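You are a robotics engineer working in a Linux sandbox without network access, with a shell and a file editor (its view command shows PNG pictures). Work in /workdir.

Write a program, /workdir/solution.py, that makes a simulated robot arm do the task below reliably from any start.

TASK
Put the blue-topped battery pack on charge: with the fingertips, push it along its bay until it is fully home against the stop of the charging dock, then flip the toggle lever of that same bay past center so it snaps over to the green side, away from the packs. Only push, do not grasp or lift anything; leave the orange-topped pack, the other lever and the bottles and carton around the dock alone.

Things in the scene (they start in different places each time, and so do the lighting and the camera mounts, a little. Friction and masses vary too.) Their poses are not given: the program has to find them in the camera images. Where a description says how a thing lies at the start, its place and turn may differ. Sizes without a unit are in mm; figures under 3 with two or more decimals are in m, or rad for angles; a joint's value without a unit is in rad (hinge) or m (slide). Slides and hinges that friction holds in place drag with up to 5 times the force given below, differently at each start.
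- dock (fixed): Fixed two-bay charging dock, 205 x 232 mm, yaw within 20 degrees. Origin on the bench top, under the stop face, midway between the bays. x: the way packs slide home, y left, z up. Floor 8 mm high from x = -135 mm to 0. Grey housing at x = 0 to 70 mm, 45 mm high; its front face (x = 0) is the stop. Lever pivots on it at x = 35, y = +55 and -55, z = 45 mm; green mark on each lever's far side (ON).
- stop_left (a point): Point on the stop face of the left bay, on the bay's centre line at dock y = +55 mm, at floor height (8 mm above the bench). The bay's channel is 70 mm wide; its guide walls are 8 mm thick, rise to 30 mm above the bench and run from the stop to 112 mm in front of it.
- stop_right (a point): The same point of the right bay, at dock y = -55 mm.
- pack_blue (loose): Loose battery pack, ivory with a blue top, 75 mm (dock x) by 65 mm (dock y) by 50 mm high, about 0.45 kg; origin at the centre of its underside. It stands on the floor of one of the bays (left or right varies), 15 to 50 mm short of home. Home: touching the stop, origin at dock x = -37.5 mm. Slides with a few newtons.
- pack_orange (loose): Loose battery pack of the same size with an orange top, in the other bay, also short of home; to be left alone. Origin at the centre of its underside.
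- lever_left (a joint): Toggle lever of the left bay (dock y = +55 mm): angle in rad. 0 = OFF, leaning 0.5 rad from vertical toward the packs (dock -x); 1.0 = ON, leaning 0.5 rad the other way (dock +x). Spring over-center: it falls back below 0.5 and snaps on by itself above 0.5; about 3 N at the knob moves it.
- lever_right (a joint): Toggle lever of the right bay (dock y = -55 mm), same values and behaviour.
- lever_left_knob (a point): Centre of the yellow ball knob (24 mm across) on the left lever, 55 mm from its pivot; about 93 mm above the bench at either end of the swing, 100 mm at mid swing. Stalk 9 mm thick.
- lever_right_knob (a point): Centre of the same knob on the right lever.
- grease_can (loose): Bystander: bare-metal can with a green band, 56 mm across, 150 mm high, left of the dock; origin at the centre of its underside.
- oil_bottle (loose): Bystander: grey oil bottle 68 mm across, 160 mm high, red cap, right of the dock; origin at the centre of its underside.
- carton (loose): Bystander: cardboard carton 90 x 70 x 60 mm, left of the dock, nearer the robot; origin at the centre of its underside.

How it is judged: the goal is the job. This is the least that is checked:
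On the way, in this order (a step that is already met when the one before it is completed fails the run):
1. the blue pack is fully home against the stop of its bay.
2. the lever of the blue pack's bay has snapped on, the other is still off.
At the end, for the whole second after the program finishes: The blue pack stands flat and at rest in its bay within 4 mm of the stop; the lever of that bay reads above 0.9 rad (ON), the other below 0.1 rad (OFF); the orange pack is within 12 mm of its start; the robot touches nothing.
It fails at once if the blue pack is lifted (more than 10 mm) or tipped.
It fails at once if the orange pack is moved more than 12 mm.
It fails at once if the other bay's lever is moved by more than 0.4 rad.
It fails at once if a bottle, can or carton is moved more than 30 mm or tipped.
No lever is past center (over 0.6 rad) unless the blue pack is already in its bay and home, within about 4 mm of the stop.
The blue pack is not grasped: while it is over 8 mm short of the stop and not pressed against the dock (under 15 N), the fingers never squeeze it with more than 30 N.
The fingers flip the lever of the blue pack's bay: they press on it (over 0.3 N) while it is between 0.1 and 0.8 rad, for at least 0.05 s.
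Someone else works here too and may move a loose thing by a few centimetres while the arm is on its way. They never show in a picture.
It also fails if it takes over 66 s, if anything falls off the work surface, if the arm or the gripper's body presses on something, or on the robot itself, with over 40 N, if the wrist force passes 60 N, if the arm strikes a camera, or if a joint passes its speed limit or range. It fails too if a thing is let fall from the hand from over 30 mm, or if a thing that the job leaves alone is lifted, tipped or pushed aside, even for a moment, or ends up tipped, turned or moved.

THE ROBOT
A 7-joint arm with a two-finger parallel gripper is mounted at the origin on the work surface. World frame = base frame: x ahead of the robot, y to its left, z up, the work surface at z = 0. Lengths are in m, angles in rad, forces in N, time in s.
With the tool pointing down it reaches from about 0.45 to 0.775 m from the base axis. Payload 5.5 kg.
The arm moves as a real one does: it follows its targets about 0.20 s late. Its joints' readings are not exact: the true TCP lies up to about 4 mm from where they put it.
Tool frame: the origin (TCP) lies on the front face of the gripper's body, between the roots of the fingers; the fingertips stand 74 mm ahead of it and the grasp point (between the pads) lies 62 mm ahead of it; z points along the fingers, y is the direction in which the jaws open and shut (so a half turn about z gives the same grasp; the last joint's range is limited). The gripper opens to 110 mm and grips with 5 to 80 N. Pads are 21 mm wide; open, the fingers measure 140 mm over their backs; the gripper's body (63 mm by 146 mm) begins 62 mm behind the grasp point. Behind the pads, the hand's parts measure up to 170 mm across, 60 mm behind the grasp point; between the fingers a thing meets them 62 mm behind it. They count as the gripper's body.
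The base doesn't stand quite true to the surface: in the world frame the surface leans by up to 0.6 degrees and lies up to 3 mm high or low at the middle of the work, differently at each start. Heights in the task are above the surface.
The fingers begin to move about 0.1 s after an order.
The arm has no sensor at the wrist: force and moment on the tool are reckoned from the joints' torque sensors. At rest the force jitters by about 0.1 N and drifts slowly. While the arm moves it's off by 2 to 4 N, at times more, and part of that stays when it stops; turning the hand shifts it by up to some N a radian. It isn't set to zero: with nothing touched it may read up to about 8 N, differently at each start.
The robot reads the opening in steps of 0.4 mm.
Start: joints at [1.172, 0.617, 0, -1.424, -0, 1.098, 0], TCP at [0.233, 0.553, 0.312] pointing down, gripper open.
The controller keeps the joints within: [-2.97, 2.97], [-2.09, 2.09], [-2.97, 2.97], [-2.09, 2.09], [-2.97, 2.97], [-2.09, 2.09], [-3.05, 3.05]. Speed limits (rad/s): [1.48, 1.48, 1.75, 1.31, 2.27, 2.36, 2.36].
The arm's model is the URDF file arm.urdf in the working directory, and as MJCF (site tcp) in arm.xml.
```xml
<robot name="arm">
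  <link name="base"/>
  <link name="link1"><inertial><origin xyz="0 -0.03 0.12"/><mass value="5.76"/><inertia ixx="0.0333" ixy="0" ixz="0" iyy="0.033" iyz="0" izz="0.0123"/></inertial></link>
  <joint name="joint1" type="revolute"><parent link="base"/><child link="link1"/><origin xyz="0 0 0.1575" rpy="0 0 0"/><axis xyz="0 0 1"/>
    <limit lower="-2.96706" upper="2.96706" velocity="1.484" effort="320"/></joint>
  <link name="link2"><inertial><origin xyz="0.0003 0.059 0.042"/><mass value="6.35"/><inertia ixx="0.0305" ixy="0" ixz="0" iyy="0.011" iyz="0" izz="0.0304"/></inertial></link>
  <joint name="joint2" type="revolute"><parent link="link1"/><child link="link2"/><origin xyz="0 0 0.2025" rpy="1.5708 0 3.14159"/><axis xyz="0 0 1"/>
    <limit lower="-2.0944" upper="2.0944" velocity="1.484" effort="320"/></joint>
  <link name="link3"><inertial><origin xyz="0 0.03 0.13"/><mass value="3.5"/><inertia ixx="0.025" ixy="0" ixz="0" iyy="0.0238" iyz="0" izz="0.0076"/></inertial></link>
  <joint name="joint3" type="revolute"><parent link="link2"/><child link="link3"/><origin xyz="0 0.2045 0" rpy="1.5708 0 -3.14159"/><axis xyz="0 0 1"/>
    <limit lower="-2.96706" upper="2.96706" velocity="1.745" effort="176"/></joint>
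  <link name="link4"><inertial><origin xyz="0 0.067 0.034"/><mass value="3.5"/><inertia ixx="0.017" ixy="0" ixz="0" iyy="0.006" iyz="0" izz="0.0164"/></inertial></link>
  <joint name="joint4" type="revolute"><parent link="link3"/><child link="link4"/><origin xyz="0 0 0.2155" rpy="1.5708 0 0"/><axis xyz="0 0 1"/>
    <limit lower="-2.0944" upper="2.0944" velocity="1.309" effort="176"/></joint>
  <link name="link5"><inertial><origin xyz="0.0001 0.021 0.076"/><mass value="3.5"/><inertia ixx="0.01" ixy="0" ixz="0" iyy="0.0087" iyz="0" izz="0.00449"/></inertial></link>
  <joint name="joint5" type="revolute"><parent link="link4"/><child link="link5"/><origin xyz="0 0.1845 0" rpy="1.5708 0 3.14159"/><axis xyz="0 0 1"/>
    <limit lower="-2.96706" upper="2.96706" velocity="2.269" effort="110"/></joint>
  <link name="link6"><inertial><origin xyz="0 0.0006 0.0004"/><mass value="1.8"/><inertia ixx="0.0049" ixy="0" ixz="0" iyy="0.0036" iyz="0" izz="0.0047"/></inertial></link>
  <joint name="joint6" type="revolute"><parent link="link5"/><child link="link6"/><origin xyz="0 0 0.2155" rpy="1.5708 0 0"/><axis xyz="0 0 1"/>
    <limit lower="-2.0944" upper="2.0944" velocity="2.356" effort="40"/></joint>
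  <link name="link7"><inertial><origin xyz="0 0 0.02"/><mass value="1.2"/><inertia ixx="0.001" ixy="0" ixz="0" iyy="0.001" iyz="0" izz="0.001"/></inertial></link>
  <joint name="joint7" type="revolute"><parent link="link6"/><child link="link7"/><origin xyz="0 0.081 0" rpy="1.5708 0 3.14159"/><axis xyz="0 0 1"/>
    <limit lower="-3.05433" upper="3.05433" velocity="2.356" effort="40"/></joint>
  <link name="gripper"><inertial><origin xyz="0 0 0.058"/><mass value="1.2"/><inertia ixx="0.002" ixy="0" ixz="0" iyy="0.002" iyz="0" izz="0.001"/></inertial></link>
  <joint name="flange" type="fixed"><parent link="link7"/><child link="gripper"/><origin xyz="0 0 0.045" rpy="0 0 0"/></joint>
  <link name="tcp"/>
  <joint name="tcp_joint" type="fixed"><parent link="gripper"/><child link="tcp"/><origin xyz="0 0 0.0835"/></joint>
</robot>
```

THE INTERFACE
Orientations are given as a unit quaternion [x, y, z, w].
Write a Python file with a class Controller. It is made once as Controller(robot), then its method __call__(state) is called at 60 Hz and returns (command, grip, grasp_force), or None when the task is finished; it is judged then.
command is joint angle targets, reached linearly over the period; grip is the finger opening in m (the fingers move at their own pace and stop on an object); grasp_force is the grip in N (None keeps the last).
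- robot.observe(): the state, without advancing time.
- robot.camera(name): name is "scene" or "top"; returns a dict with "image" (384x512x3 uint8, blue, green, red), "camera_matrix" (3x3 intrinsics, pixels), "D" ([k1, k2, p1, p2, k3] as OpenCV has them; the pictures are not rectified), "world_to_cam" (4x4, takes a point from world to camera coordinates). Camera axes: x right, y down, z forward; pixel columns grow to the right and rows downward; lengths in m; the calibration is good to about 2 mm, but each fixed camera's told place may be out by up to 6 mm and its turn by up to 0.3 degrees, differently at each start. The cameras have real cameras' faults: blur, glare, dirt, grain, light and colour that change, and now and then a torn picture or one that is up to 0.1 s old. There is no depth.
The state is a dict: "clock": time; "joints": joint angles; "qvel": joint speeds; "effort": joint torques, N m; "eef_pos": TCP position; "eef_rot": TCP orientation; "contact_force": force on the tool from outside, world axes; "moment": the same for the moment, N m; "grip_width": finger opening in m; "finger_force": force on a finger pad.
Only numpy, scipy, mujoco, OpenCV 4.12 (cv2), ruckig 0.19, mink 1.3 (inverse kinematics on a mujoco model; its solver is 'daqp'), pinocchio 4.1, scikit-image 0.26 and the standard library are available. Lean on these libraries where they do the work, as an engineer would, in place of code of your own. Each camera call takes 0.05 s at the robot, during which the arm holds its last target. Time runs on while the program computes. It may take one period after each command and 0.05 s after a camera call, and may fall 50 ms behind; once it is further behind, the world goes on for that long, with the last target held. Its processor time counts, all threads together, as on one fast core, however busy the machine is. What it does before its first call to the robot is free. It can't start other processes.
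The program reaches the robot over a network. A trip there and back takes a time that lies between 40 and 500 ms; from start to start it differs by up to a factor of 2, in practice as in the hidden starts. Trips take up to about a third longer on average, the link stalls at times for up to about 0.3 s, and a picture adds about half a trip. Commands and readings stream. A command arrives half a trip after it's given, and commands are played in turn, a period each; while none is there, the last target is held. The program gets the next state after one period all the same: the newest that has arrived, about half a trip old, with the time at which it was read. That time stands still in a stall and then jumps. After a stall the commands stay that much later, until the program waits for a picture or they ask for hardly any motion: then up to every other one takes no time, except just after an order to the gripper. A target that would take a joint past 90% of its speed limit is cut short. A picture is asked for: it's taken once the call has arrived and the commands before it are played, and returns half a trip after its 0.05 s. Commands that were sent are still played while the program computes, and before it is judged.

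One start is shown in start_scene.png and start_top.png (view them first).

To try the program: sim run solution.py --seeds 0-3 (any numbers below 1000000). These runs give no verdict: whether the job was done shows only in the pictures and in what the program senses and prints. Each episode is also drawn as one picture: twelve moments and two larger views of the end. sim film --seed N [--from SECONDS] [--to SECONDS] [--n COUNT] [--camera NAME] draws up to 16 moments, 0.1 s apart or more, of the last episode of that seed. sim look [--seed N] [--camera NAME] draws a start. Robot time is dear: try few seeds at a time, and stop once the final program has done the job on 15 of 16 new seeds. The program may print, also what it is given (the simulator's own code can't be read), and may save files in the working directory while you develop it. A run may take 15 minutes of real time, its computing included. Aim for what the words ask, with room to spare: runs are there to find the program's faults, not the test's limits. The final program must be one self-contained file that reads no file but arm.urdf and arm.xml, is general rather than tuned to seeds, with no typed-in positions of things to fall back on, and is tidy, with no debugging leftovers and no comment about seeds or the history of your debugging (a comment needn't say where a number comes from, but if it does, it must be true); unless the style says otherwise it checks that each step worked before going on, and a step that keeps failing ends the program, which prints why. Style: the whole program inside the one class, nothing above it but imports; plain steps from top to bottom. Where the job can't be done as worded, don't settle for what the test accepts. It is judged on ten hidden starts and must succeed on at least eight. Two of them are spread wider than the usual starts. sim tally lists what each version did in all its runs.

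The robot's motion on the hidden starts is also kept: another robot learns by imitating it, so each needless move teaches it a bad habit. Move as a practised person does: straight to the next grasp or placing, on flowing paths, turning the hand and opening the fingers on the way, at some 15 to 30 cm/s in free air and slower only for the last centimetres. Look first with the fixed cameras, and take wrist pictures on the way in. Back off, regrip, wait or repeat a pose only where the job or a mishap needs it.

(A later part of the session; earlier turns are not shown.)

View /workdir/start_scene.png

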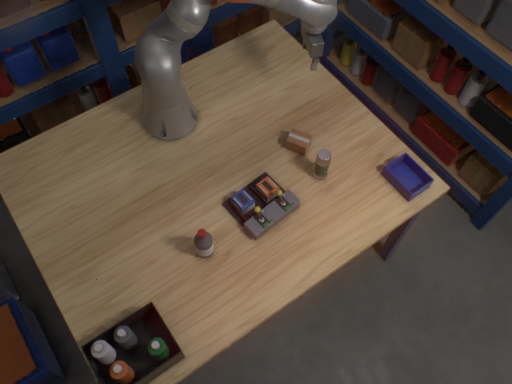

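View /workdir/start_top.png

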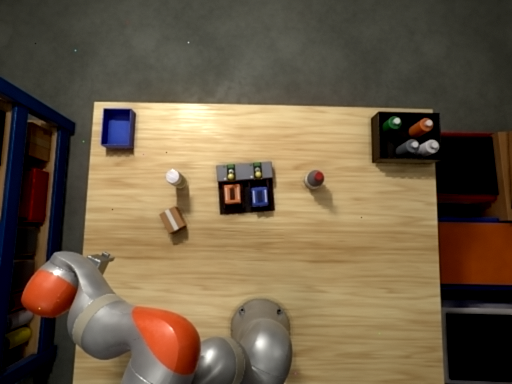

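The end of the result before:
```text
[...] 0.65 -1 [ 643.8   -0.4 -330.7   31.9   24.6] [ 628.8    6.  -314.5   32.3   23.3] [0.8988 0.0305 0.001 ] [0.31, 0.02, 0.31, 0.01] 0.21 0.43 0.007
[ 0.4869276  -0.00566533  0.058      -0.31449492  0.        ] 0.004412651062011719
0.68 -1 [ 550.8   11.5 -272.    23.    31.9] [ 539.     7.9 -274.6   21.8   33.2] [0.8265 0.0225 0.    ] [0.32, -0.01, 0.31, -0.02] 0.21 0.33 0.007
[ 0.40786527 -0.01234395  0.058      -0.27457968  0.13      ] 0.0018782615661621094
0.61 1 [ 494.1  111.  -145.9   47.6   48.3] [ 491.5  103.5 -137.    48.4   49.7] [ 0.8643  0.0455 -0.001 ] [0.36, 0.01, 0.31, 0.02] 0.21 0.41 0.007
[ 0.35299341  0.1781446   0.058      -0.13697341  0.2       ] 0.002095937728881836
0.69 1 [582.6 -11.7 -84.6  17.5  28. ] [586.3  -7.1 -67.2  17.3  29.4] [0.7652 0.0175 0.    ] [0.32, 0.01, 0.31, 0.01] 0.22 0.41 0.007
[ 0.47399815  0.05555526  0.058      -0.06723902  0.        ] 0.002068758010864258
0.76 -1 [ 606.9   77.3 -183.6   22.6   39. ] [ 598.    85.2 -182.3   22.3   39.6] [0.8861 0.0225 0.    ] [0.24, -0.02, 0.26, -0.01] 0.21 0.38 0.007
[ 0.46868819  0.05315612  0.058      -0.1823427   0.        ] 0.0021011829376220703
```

```bash
cd /workdir; cat solution.py tail.py > dev.py; sim run dev.py --seeds 1,5 2>&1| cut -c1-300; ls pics
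cat > show.py <<'E'
import pickle,sys,numpy as np
L=pickle.load(open(sys.argv[1],'rb')); d=L['dock0']; c,s=np.cos(d[2]),np.sin(d[2]); R=np.array([[c,s,0],[-s,c,0],[0,0,1]])
t0,t1,k=float(sys.argv[2]),float(sys.argv[3]),int(sys.argv[4])
np.set_printoptions(suppress=True,linewidth=200,formatter={'float':lambda x:'%7.1f'%x})
for i,(st,tg,m,cpu,q) in enumerate(L['rows']):
    if i%k==0 and t0<=st['clock']<=t1: print(i,'%.2f'%st['clock'],R@(tg[:3]-[*d[:2],0])*1e3,R@(m[:3]-[*d[:2],0])*1e3,R@st['contact_force'],'%.1f %.1f'%(st['grip_width']*1e3,cpu*1e3))
print([p[0] for p in L['pics']])
E
```

```text
seed 1: stopped at 8.67 s: the force at the wrist passed 60 N (8.67 s, 0.54 s of it while the program computed)
  peaks (forces smoothed over 0.04 s; joint_speed as a share of its limit): {'wrist_N': 60.02, 'joint_speed': 0.38}
  printed:
    logs/1799213723837719963.pkl
    Dock at [0.625 0.16  0.292]; the blue pack is in the right bay, 36 mm short.
      t=3.41 pack [ 0.8366  0.0345 -0.001 ]
      t=6.83 pack [ 0.6588  0.0045 -0.002 ]
    The pack is not shown to be home (5 mm short).
seed 5: ran (12.44 s, 0.62 s of it while the program computed)
  peaks (forces smoothed over 0.04 s; joint_speed as a share of its limit): {'wrist_N': 37.83, 'joint_speed': 0.36}
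  printed:
    logs/1799213723838444933.pkl
    Dock at [ 0.493  0.108 -0.142]; the blue pack is in the left bay, 48 mm short.
      t=3.34 pack [ 0.8649  0.0445 -0.001 ]
      t=7.45 pack [ 0.586  -0.0025  0.    ]
      knob 1 1.0 0.3
      knob 1 0.0 -0.28
    Done: the blue pack is home and its lever is on.
      touch shift mm [-1.6  0.2]
seed 1 drawn, picture: /workdir/pics/film_10_1.png
seed 5 drawn, picture: /workdir/pics/film_10_5.png
2 run
film_10_1.png
film_10_5.png
look_1.png
```

View /workdir/pics/film_10_5.png

```bash
cd /workdir; ls logs; python show.py logs/1799213723838444933.pkl 0 6.2 8; python show.py logs/1799213723838444933.pkl 6.2 7.8 1;  python show.py logs/1799213723838444933.pkl 7.8 13 5
```

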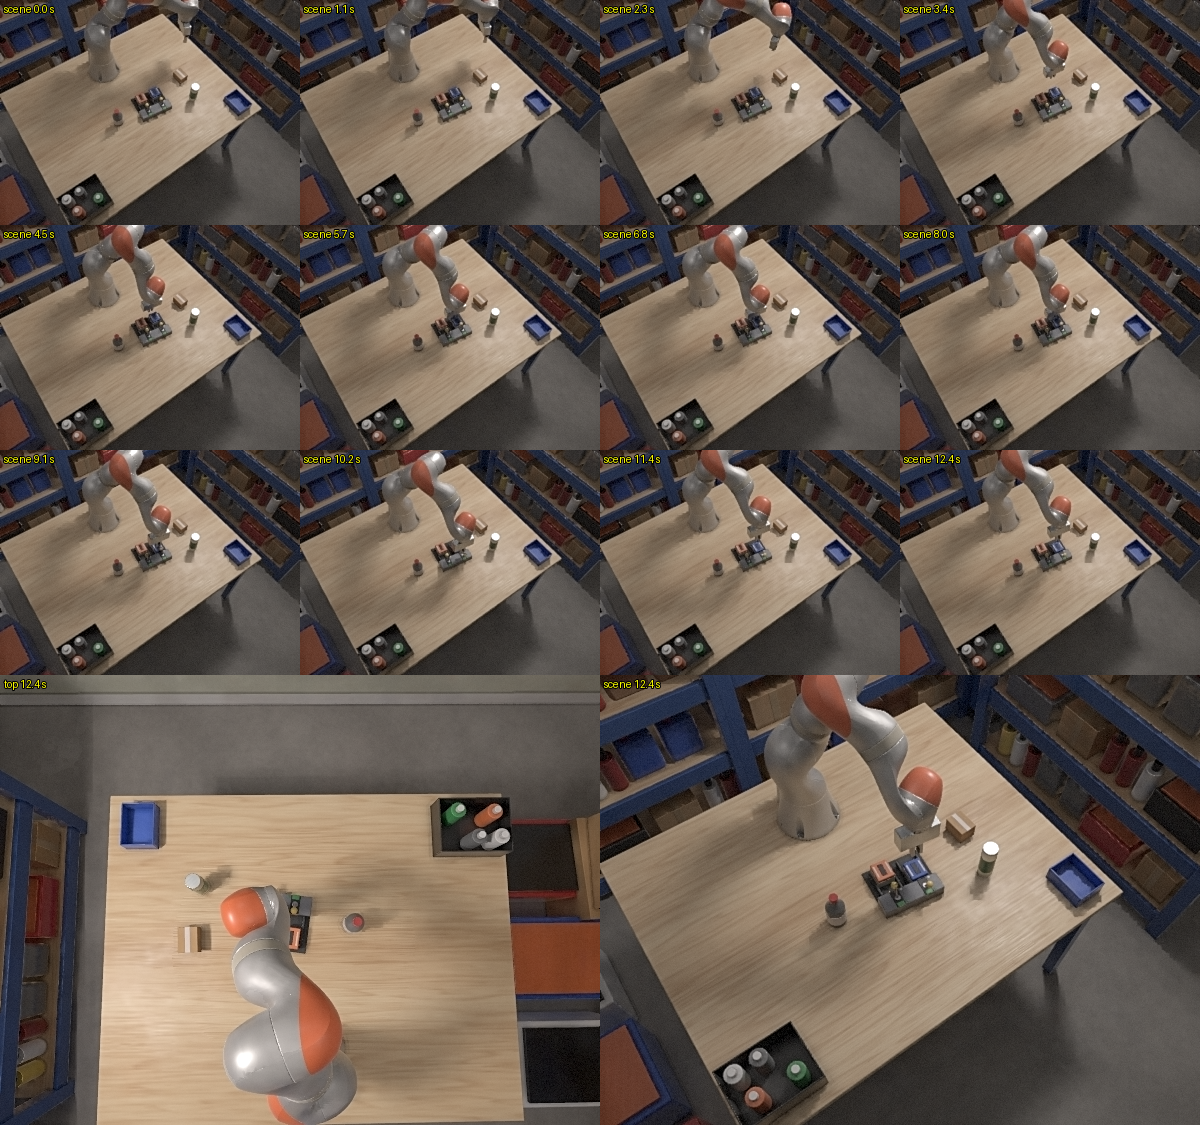

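```text
1799213723838444933.pkl
0 0.00 [ -317.6   413.3   259.5] [ -317.9   413.7   259.5] [    0.1    -2.5    -0.8] 110.6 661.1
8 1.28 [ -314.0   409.0   258.9] [ -317.9   413.7   259.5] [    0.0    -2.8    -0.8] 110.6 0.0
16 1.40 [ -304.5   397.0   257.5] [ -317.7   413.5   259.5] [   -0.1    -3.2    -1.1] 108.8 0.0
24 1.53 [ -289.8   376.6   255.0] [ -316.0   411.3   259.2] [   -0.2    -3.2    -0.4] 65.1 0.5
32 1.67 [ -272.9   350.6   251.8] [ -310.3   404.2   258.3] [    0.4    -1.8    -1.3] 18.5 0.0
40 1.80 [ -257.1   323.4   248.1] [ -299.3   389.9   256.6] [    1.5    -0.5    -1.7] 12.2 0.0
48 1.92 [ -242.3   295.2   243.8] [ -286.2   371.5   254.3] [    0.7    -2.0     0.2] 12.2 0.7
56 2.08 [ -228.3   266.4   238.6] [ -266.3   340.1   250.3] [    0.4    -1.3    -0.6] 11.8 0.0
64 2.22 [ -215.1   236.8   232.3] [ -252.2   315.1   246.8] [    2.2    -2.3     0.3] 11.8 0.3
72 2.27 [ -202.7   206.8   224.4] [ -247.5   306.2   245.4] [    3.0    -1.9    -0.2] 11.8 0.0
80 2.47 [ -190.8   176.5   214.3] [ -227.6   266.2   238.2] [    2.8    -3.6    -0.3] 11.8 0.0
88 2.59 [ -179.7   146.2   201.5] [ -218.4   245.4   233.9] [    1.5    -2.2     0.5] 11.8 0.0
96 2.73 [ -169.2   116.5   184.5] [ -207.4   220.0   227.5] [    2.0    -3.0    -0.3] 11.8 0.0
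104 2.88 [ -159.6    88.8   161.8] [ -194.2   187.6   217.4] [    2.7    -2.8     0.2] 11.8 0.0
112 3.02 [ -152.3    68.4   135.6] [ -182.1   155.9   204.5] [    2.4    -2.8     0.8] 11.8 0.0
120 3.13 [ -148.5    58.5   115.5] [ -172.7   130.0   190.7] [    3.3    -3.4     1.8] 11.8 0.0
128 3.28 [ -147.1    55.3   106.1] [ -161.7    98.8   167.2] [    4.0    -5.4    -0.1] 11.8 0.0
136 3.78 [ -146.2    55.0   102.7] [ -147.3    56.1   107.6] [    2.6    -5.7    -1.1] 11.8 0.0
144 3.93 [ -144.2    55.0    90.9] [ -147.0    55.3   105.6] [    3.0    -4.4    -0.4] 11.8 1.1
152 4.07 [ -143.5    55.0    77.6] [ -146.4    55.1   103.4] [    2.4    -3.5     0.3] 11.8 0.0
160 4.20 [ -142.7    55.0    65.4] [ -145.0    55.1    95.8] [    2.8    -4.5    -1.0] 11.8 0.0
168 4.33 [ -134.7    55.0    60.6] [ -144.0    55.1    85.6] [    4.4    -2.9    -0.3] 11.8 0.0
176 4.47 [ -127.8    55.0    59.4] [ -143.1    55.1    73.1] [    1.5    -1.7    -0.8] 11.8 0.0
184 4.60 [ -121.2    55.0    58.8] [ -139.5    55.0    65.4] [    3.0    -5.2    -0.9] 11.8 0.8
192 4.72 [ -114.5    55.0    58.4] [ -133.6    55.0    61.7] [    3.7    -4.8    -1.2] 11.8 0.0
200 4.87 [ -107.8    55.0    58.2] [ -126.6    55.0    59.8] [    2.5    -3.7    -2.0] 11.8 0.4
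208 5.00 [ -101.2    55.0    58.1] [ -120.2    55.0    59.0] [   -1.2    -3.2     7.2] 11.8 0.0
216 5.13 [  -94.5    55.0    58.0] [ -113.5    55.0    58.5] [   -0.9    -3.8     5.8] 11.8 0.0
224 5.27 [  -89.0    55.0    58.0] [ -106.9    55.1    58.3] [   -0.1    -3.0     5.4] 11.8 0.0
232 5.38 [  -89.0    55.0    58.0] [ -101.5    55.1    58.2] [   -0.6    -3.3     5.4] 11.8 0.0
240 5.50 [  -89.0    55.0    58.0] [  -95.3    55.1    58.1] [    0.6    -5.0     5.6] 11.8 0.0
248 5.67 [  -87.8    55.0    58.0] [  -90.7    55.0    58.1] [   -0.8    -4.7     4.5] 11.8 1.5
256 5.79 [  -86.5    55.0    58.0] [  -89.7    55.0    58.1] [   -0.6    -4.9     5.6] 11.8 0.0
264 5.92 [  -85.2    55.0    58.0] [  -88.8    55.0    58.1] [   -0.8    -3.9     5.5] 11.8 0.6
272 6.07 [  -83.8    55.0    58.0] [  -87.6    55.0    58.1] [    1.2    -3.7     5.6] 11.8 0.0
280 6.19 [  -82.5    55.0    58.0] [  -86.4    55.0    58.1] [   -1.2    -3.9     5.5] 11.8 0.0
[0, 0, 132, 357, 541]
281 6.21 [  -82.3    55.0    58.0] [  -86.2    55.0    58.1] [   -1.3    -3.7     5.3] 11.8 0.0
282 6.22 [  -82.2    55.0    58.0] [  -86.2    55.0    58.1] [   -0.8    -4.2     5.4] 11.8 0.0
283 6.23 [  -82.0    55.0    58.0] [  -86.0    55.0    58.1] [   -0.5    -4.1     5.2] 11.8 0.0
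284 6.25 [  -81.8    55.0    58.0] [  -85.8    55.0    58.1] [   -0.5    -3.5     4.6] 11.8 0.9
285 6.27 [  -81.7    55.0    58.0] [  -85.7    55.0    58.1] [   -0.7    -3.2     3.8] 11.8 0.0
286 6.29 [  -81.5    55.0    58.0] [  -85.4    55.0    58.1] [   -0.4    -4.1     4.3] 11.8 0.0
287 6.31 [  -81.3    55.0    58.0] [  -85.3    55.0    58.1] [   -0.5    -3.9     4.8] 11.8 0.0
288 6.33 [  -81.2    55.0    58.0] [  -85.1    55.0    58.1] [   -1.2    -3.7     5.6] 11.8 0.0
289 6.33 [  -81.0    55.0    58.0] [  -85.0    55.0    58.1] [   -1.2    -3.6     5.5] 11.8 0.0
290 6.35 [  -80.8    55.0    58.0] [  -84.8    55.0    58.1] [   -0.4    -3.6     5.5] 11.8 0.4
291 6.37 [  -80.7    55.0    58.0] [  -84.7    55.0    58.1] [   -0.4    -3.4     5.5] 11.8 0.0
292 6.39 [  -80.5    55.0    58.0] [  -84.4    55.0    58.1] [   -1.1    -2.6     5.1] 11.8 0.0
293 6.41 [  -80.3    55.0    58.0] [  -84.3    55.0    58.1] [   -1.2    -2.8     5.4] 11.8 1.1
294 6.42 [  -80.2    55.0    58.0] [  -84.1    55.0    58.1] [   -1.2    -1.7     5.3] 11.8 0.0
295 6.44 [  -80.0    55.0    58.0] [  -83.9    55.0    58.1] [   -1.1    -1.6     5.4] 11.8 0.0
296 6.46 [  -79.8    55.0    58.0] [  -83.8    55.0    58.1] [   -0.6    -1.4     5.4] 11.8 0.0
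297 6.47 [  -79.7    55.0    58.0] [  -83.6    55.0    58.1] [   -0.2    -2.1     5.6] 11.8 0.0
298 6.49 [  -79.5    55.0    58.0] [  -83.4    55.0    58.1] [    0.5    -2.0     5.6] 11.8 0.7
299 6.51 [  -79.3    55.0    58.0] [  -83.3    55.0    58.1] [    0.8    -1.8     5.5] 11.8 0.0
300 6.53 [  -79.2    55.0    58.0] [  -83.1    55.0    58.1] [    0.3    -2.0     5.6] 11.8 0.0
301 6.54 [  -79.0    55.0    58.0] [  -82.9    55.0    58.1] [    0.2    -3.0     5.8] 11.8 0.0
302 6.56 [  -78.8    55.0    58.0] [  -82.8    55.0    58.1] [   -0.6    -3.4     6.0] 11.8 0.0
303 6.58 [  -78.7    55.0    58.0] [  -82.6    55.0    58.1] [   -0.4    -3.3     5.4] 11.8 0.0
304 6.59 [  -78.5    55.0    58.0] [  -82.4    55.0    58.1] [   -0.3    -4.0     5.4] 11.8 0.0
305 6.61 [  -78.3    55.0    58.0] [  -82.3    55.0    58.1] [   -0.6    -3.9     4.1] 11.8 0.0
306 6.61 [  -78.2    55.0    58.0] [  -82.3    55.0    58.1] [   -0.6    -3.9     4.1] 11.8 0.0
307 6.62 [  -78.0    55.0    58.0] [  -82.1    55.0    58.1] [   -0.1    -4.1     4.5] 11.8 0.0
308 6.64 [  -77.8    55.0    58.0] [  -81.9    55.0    58.1] [    0.2    -4.6     4.6] 11.8 0.0
309 6.66 [  -77.7    55.0    58.0] [  -81.8    55.0    58.1] [    1.1    -5.2     5.4] 11.8 0.0
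310 6.67 [  -77.5    55.0    58.0] [  -81.6    55.0    58.1] [    1.2    -4.9     6.0] 11.8 0.0
311 6.69 [  -77.3    55.0    58.0] [  -81.4    55.0    58.1] [    0.6    -4.9     5.6] 11.8 0.0
312 6.71 [  -77.2    55.0    58.0] [  -81.3    55.0    58.1] [    1.4    -4.7     5.3] 11.8 0.0
313 6.75 [  -77.0    55.0    58.0] [  -80.8    55.0    58.1] [    1.0    -4.6     5.9] 11.8 0.0
314 6.77 [  -76.8    55.0    58.0] [  -80.7    55.0    58.1] [    0.5    -4.4     6.5] 11.8 0.0
315 6.78 [  -76.7    55.0    58.0] [  -80.5    55.0    58.1] [    0.5    -4.5     5.3] 11.8 0.0
316 6.80 [  -76.5    55.0    58.0] [  -80.3    55.0    58.1] [    0.5    -4.9     5.4] 11.8 0.0
317 6.82 [  -76.3    55.0    58.0] [  -80.2    55.0    58.1] [    0.2    -4.6     6.2] 11.8 0.0
318 6.83 [  -76.2    55.0    58.0] [  -80.0    55.0    58.1] [    0.0    -4.6     4.7] 11.8 0.0
319 6.84 [  -76.0    55.0    58.0] [  -79.9    55.0    58.1] [   -0.1    -4.6     4.5] 11.8 0.0
320 6.86 [  -75.8    55.0    58.0] [  -79.8    55.0    58.1] [   -0.8    -4.0     4.8] 11.8 0.0
321 6.88 [  -75.7    55.0    58.0] [  -79.6    55.0    58.1] [   -0.6    -3.9     4.6] 11.8 0.0
322 6.90 [  -75.5    55.0    58.0] [  -79.3    55.0    58.1] [   -1.5    -4.2     4.5] 11.8 0.5
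323 6.92 [  -75.3    55.0    58.0] [  -79.2    55.0    58.1] [   -0.7    -3.9     4.4] 11.8 1.1
324 6.93 [  -75.2    55.0    58.0] [  -79.0    55.0    58.1] [   -0.7    -3.6     4.3] 11.8 0.0
325 6.95 [  -75.0    55.0    58.0] [  -78.8    55.0    58.1] [   -0.1    -2.3     4.6] 11.8 0.0
326 6.97 [  -74.8    55.0    58.0] [  -78.7    55.0    58.1] [   -0.6    -2.3     4.7] 11.8 0.8
327 6.98 [  -74.7    55.0    58.0] [  -78.5    55.0    58.1] [   -1.3    -3.2     4.0] 11.8 0.0
328 7.00 [  -74.5    55.0    58.0] [  -78.3    55.0    58.1] [   -1.3    -2.8     3.9] 11.8 0.0
329 7.00 [  -74.3    55.0    58.0] [  -78.3    55.0    58.1] [   -1.3    -2.8     3.9] 11.8 0.0
330 7.02 [  -74.2    55.0    58.0] [  -78.2    55.0    58.1] [   -1.7    -3.5     3.4] 11.8 0.0
331 7.03 [  -74.0    55.0    58.0] [  -78.0    55.0    58.1] [   -1.5    -4.2     3.7] 11.8 1.4
332 7.05 [  -73.8    55.0    58.0] [  -77.8    55.0    58.1] [   -1.4    -3.9     4.1] 11.8 1.0
333 7.08 [  -73.7    55.0    58.0] [  -77.5    55.0    58.1] [   -1.3    -4.3     4.2] 11.8 0.0
334 7.10 [  -73.5    55.0    58.0] [  -77.3    55.0    58.1] [   -0.3    -4.1     4.5] 11.8 0.0
335 7.12 [  -73.3    55.0    58.0] [  -77.2    55.0    58.1] [   -1.2    -4.4     4.5] 11.8 0.0
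336 7.13 [  -73.2    55.0    58.0] [  -77.0    55.0    58.1] [   -0.6    -4.3     4.3] 11.8 0.0
337 7.15 [  -73.0    55.0    58.0] [  -76.8    55.0    58.1] [   -0.8    -4.7     4.0] 11.8 0.0
338 7.17 [  -72.8    55.0    58.0] [  -76.7    55.0    58.1] [   -5.1    -5.0     6.2] 11.8 0.0
339 7.17 [  -72.7    55.0    58.0] [  -76.7    55.0    58.1] [   -5.2    -5.3     6.6] 11.8 0.6
340 7.19 [  -72.8    55.0    58.0] [  -76.6    55.0    58.0] [   -6.4    -5.3     7.6] 11.8 0.8
341 7.21 [  -73.1    55.0    58.0] [  -76.6    55.0    58.0] [   -8.2    -5.9     8.4] 11.8 0.0
342 7.23 [  -73.5    55.0    58.0] [  -76.5    54.9    58.0] [  -10.3    -5.6     9.7] 11.8 0.7
343 7.25 [  -74.2    55.0    58.0] [  -76.4    54.9    58.0] [  -11.9    -6.3    11.3] 11.8 0.0
344 7.27 [  -75.1    55.0    58.0] [  -76.4    54.9    58.0] [  -13.1    -6.7    12.0] 11.8 0.0
345 7.28 [  -76.2    55.0    58.0] [  -76.4    54.9    58.0] [  -15.3    -6.5    12.4] 11.8 0.0
346 7.30 [  -77.4    55.0    58.0] [  -76.3    54.9    58.0] [  -17.0    -6.0    13.4] 11.8 0.0
347 7.32 [  -78.9    55.0    58.0] [  -76.3    54.9    58.0] [  -18.8    -5.8    14.8] 11.8 0.0
348 7.33 [  -80.5    55.0    58.0] [  -76.2    54.9    58.0] [  -20.4    -5.5    15.7] 11.8 0.0
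349 7.35 [  -81.9    55.0    58.0] [  -76.2    54.9    58.0] [  -21.7    -5.4    16.5] 11.8 1.0
350 7.37 [  -83.2    55.0    58.0] [  -76.2    54.9    58.0] [  -23.1    -5.3    17.4] 11.8 0.9
351 7.38 [  -84.3    55.0    58.0] [  -76.1    54.9    58.0] [  -24.2    -5.5    18.3] 11.8 0.0
352 7.40 [  -85.1    55.0    58.0] [  -76.1    54.9    58.0] [  -25.8    -5.4    19.3] 11.8 0.8
353 7.40 [  -85.8    55.0    58.0] [  -76.1    54.9    58.0] [  -25.8    -5.4    19.3] 11.8 1.2
354 7.40 [  -86.3    55.0    58.0] [  -76.1    54.9    58.0] [  -25.8    -5.4    19.3] 11.8 1.3
355 7.42 [  -86.5    55.0    58.0] [  -76.1    54.9    58.0] [  -27.7    -4.8    20.1] 11.8 0.0
356 7.43 [  -86.6    55.0    58.0] [  -76.0    54.9    58.0] [  -28.4    -4.8    21.2] 11.8 0.0
357 7.45 [  -86.7    55.0    58.4] [  -76.0    54.9    58.0] [  -29.4    -5.0    21.5] 11.8 14.8
358 7.78 [  -86.7    55.0    58.8] [  -83.9    55.0    58.0] [    2.3    -3.1    -1.5] 11.8 0.9
359 7.79 [  -86.7    55.0    59.2] [  -84.1    55.0    58.0] [    1.6    -3.0    -0.8] 11.8 0.0
[0, 0, 132, 357, 541]
360 7.81 [  -86.7    55.0    59.6] [  -84.5    55.0    58.0] [    2.4    -2.9    -2.2] 11.8 0.0
365 7.90 [  -87.1    55.0    65.9] [  -85.7    55.0    58.0] [    2.6    -3.9    -1.1] 11.8 0.0
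370 7.98 [  -87.0    55.0    76.9] [  -86.2    55.0    58.1] [    3.2    -3.2    -1.6] 11.8 1.0
375 8.05 [  -85.6    55.0    89.1] [  -86.5    55.0    58.7] [    3.8    -3.6    -1.4] 11.8 0.0
380 8.10 [  -81.8    55.0    99.6] [  -86.7    55.0    59.9] [    2.8    -1.9    -2.1] 11.8 0.0
385 8.10 [  -75.7    55.0   105.5] [  -86.7    55.0    59.9] [    2.8    -1.9    -2.1] 11.8 0.0
390 8.30 [  -66.4    55.0   107.5] [  -86.7    55.1    74.7] [    4.2    -3.3    -0.0] 11.8 0.0
395 8.36 [  -55.8    55.0   106.3] [  -86.5    55.1    78.5] [    5.1    -4.2    -0.6] 11.8 0.0
400 8.48 [  -44.4    55.0   104.5] [  -85.3    55.0    87.1] [    3.6    -3.9    -1.7] 11.8 0.0
405 8.57 [  -32.5    55.0   103.1] [  -82.3    55.1    94.4] [    2.6    -3.4    -2.2] 11.8 0.0
410 8.63 [  -22.8    55.0   102.3] [  -78.5    55.0    99.4] [    3.0    -3.0    -0.3] 11.8 0.0
415 8.73 [  -15.6    55.0   101.9] [  -69.8    55.0   103.8] [    2.1    -3.2    -0.2] 11.8 0.0
420 8.82 [  -10.2    55.0   101.7] [  -60.7    54.9   104.7] [    0.7    -3.7     1.2] 11.8 0.8
425 8.90 [   -5.2    55.0   101.5] [  -50.3    55.0   104.4] [    2.5    -4.3    -1.6] 11.8 0.0
430 8.98 [   -0.2    55.0   101.4] [  -39.5    55.1   103.6] [    3.2    -3.8    -0.2] 11.8 0.8
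435 9.06 [    4.8    55.0   101.3] [  -30.6    55.1   102.9] [    3.0    -2.6    -0.7] 11.8 0.0
440 9.13 [    9.8    55.0   101.2] [  -23.0    55.1   102.4] [    3.2    -2.9     0.3] 11.8 0.0
445 9.22 [   14.8    55.0   101.1] [  -15.4    55.1   102.0] [    2.7    -2.9    -1.0] 11.8 0.5
450 9.28 [   19.8    55.0   101.1] [  -11.2    55.1   101.8] [    2.3    -3.9     0.2] 11.8 0.0
455 9.28 [   24.8    55.0   101.0] [  -11.2    55.1   101.8] [    2.3    -3.9     0.2] 11.8 0.0
460 9.48 [   29.8    55.0   101.0] [    0.8    55.3   101.4] [  -11.6    -0.3    14.4] 12.2 0.0
465 9.55 [   34.7    55.0   101.0] [    5.1    55.4   101.4] [   -7.1     1.0     9.2] 12.2 0.0
470 9.65 [   37.3    55.0   101.0] [   11.4    55.4   101.3] [   -1.0     0.6     5.2] 12.2 0.0
475 9.72 [   36.8    55.0   102.4] [   15.6    55.3   101.2] [   -0.3    -1.0     2.3] 12.2 0.0
480 9.82 [   34.1    55.0   108.2] [   21.7    55.2   101.1] [    0.4    -1.5     0.4] 11.8 0.0
485 9.89 [   28.8    55.0   118.0] [   26.2    55.1   101.1] [    0.3    -3.0    -0.2] 11.8 0.0
490 9.94 [   20.0    55.0   131.0] [   29.1    55.1   101.0] [    3.7    -3.6    -0.8] 11.8 0.0
495 10.07 [    9.2    55.0   143.7] [   34.2    55.0   101.2] [    3.8    -3.6    -0.8] 11.8 0.0
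500 10.15 [   -2.8    55.0   155.2] [   35.1    55.0   102.8] [    4.7    -3.9    -3.1] 11.8 0.0
505 10.23 [  -15.2    55.0   165.1] [   33.6    54.9   107.2] [    5.3    -3.1    -2.9] 11.8 0.0
510 10.32 [  -24.6    55.0   171.6] [   29.7    55.0   115.0] [    4.6    -4.0    -2.7] 11.8 0.0
515 10.38 [  -30.1    55.0   175.1] [   24.6    55.0   123.2] [    4.0    -4.1    -1.6] 11.8 0.0
520 10.48 [  -31.6    55.0   176.0] [   14.1    55.2   137.0] [    3.7    -2.3    -2.7] 11.8 1.1
525 10.57 [  -31.6    55.0   176.0] [    3.4    55.3   148.3] [    3.6    -3.8    -0.6] 11.8 0.0
530 10.64 [  -31.6    55.0   176.0] [   -6.5    55.3   157.4] [    1.8    -4.0     0.3] 11.8 0.0
535 10.72 [  -31.6    55.0   176.0] [  -15.5    55.3   164.6] [    3.5    -5.8    -0.2] 11.8 0.8
540 10.78 [  -31.6    55.0   176.0] [  -21.0    55.3   168.8] [    0.6    -3.8     2.1] 11.8 0.0
[0, 0, 132, 357, 541]
```

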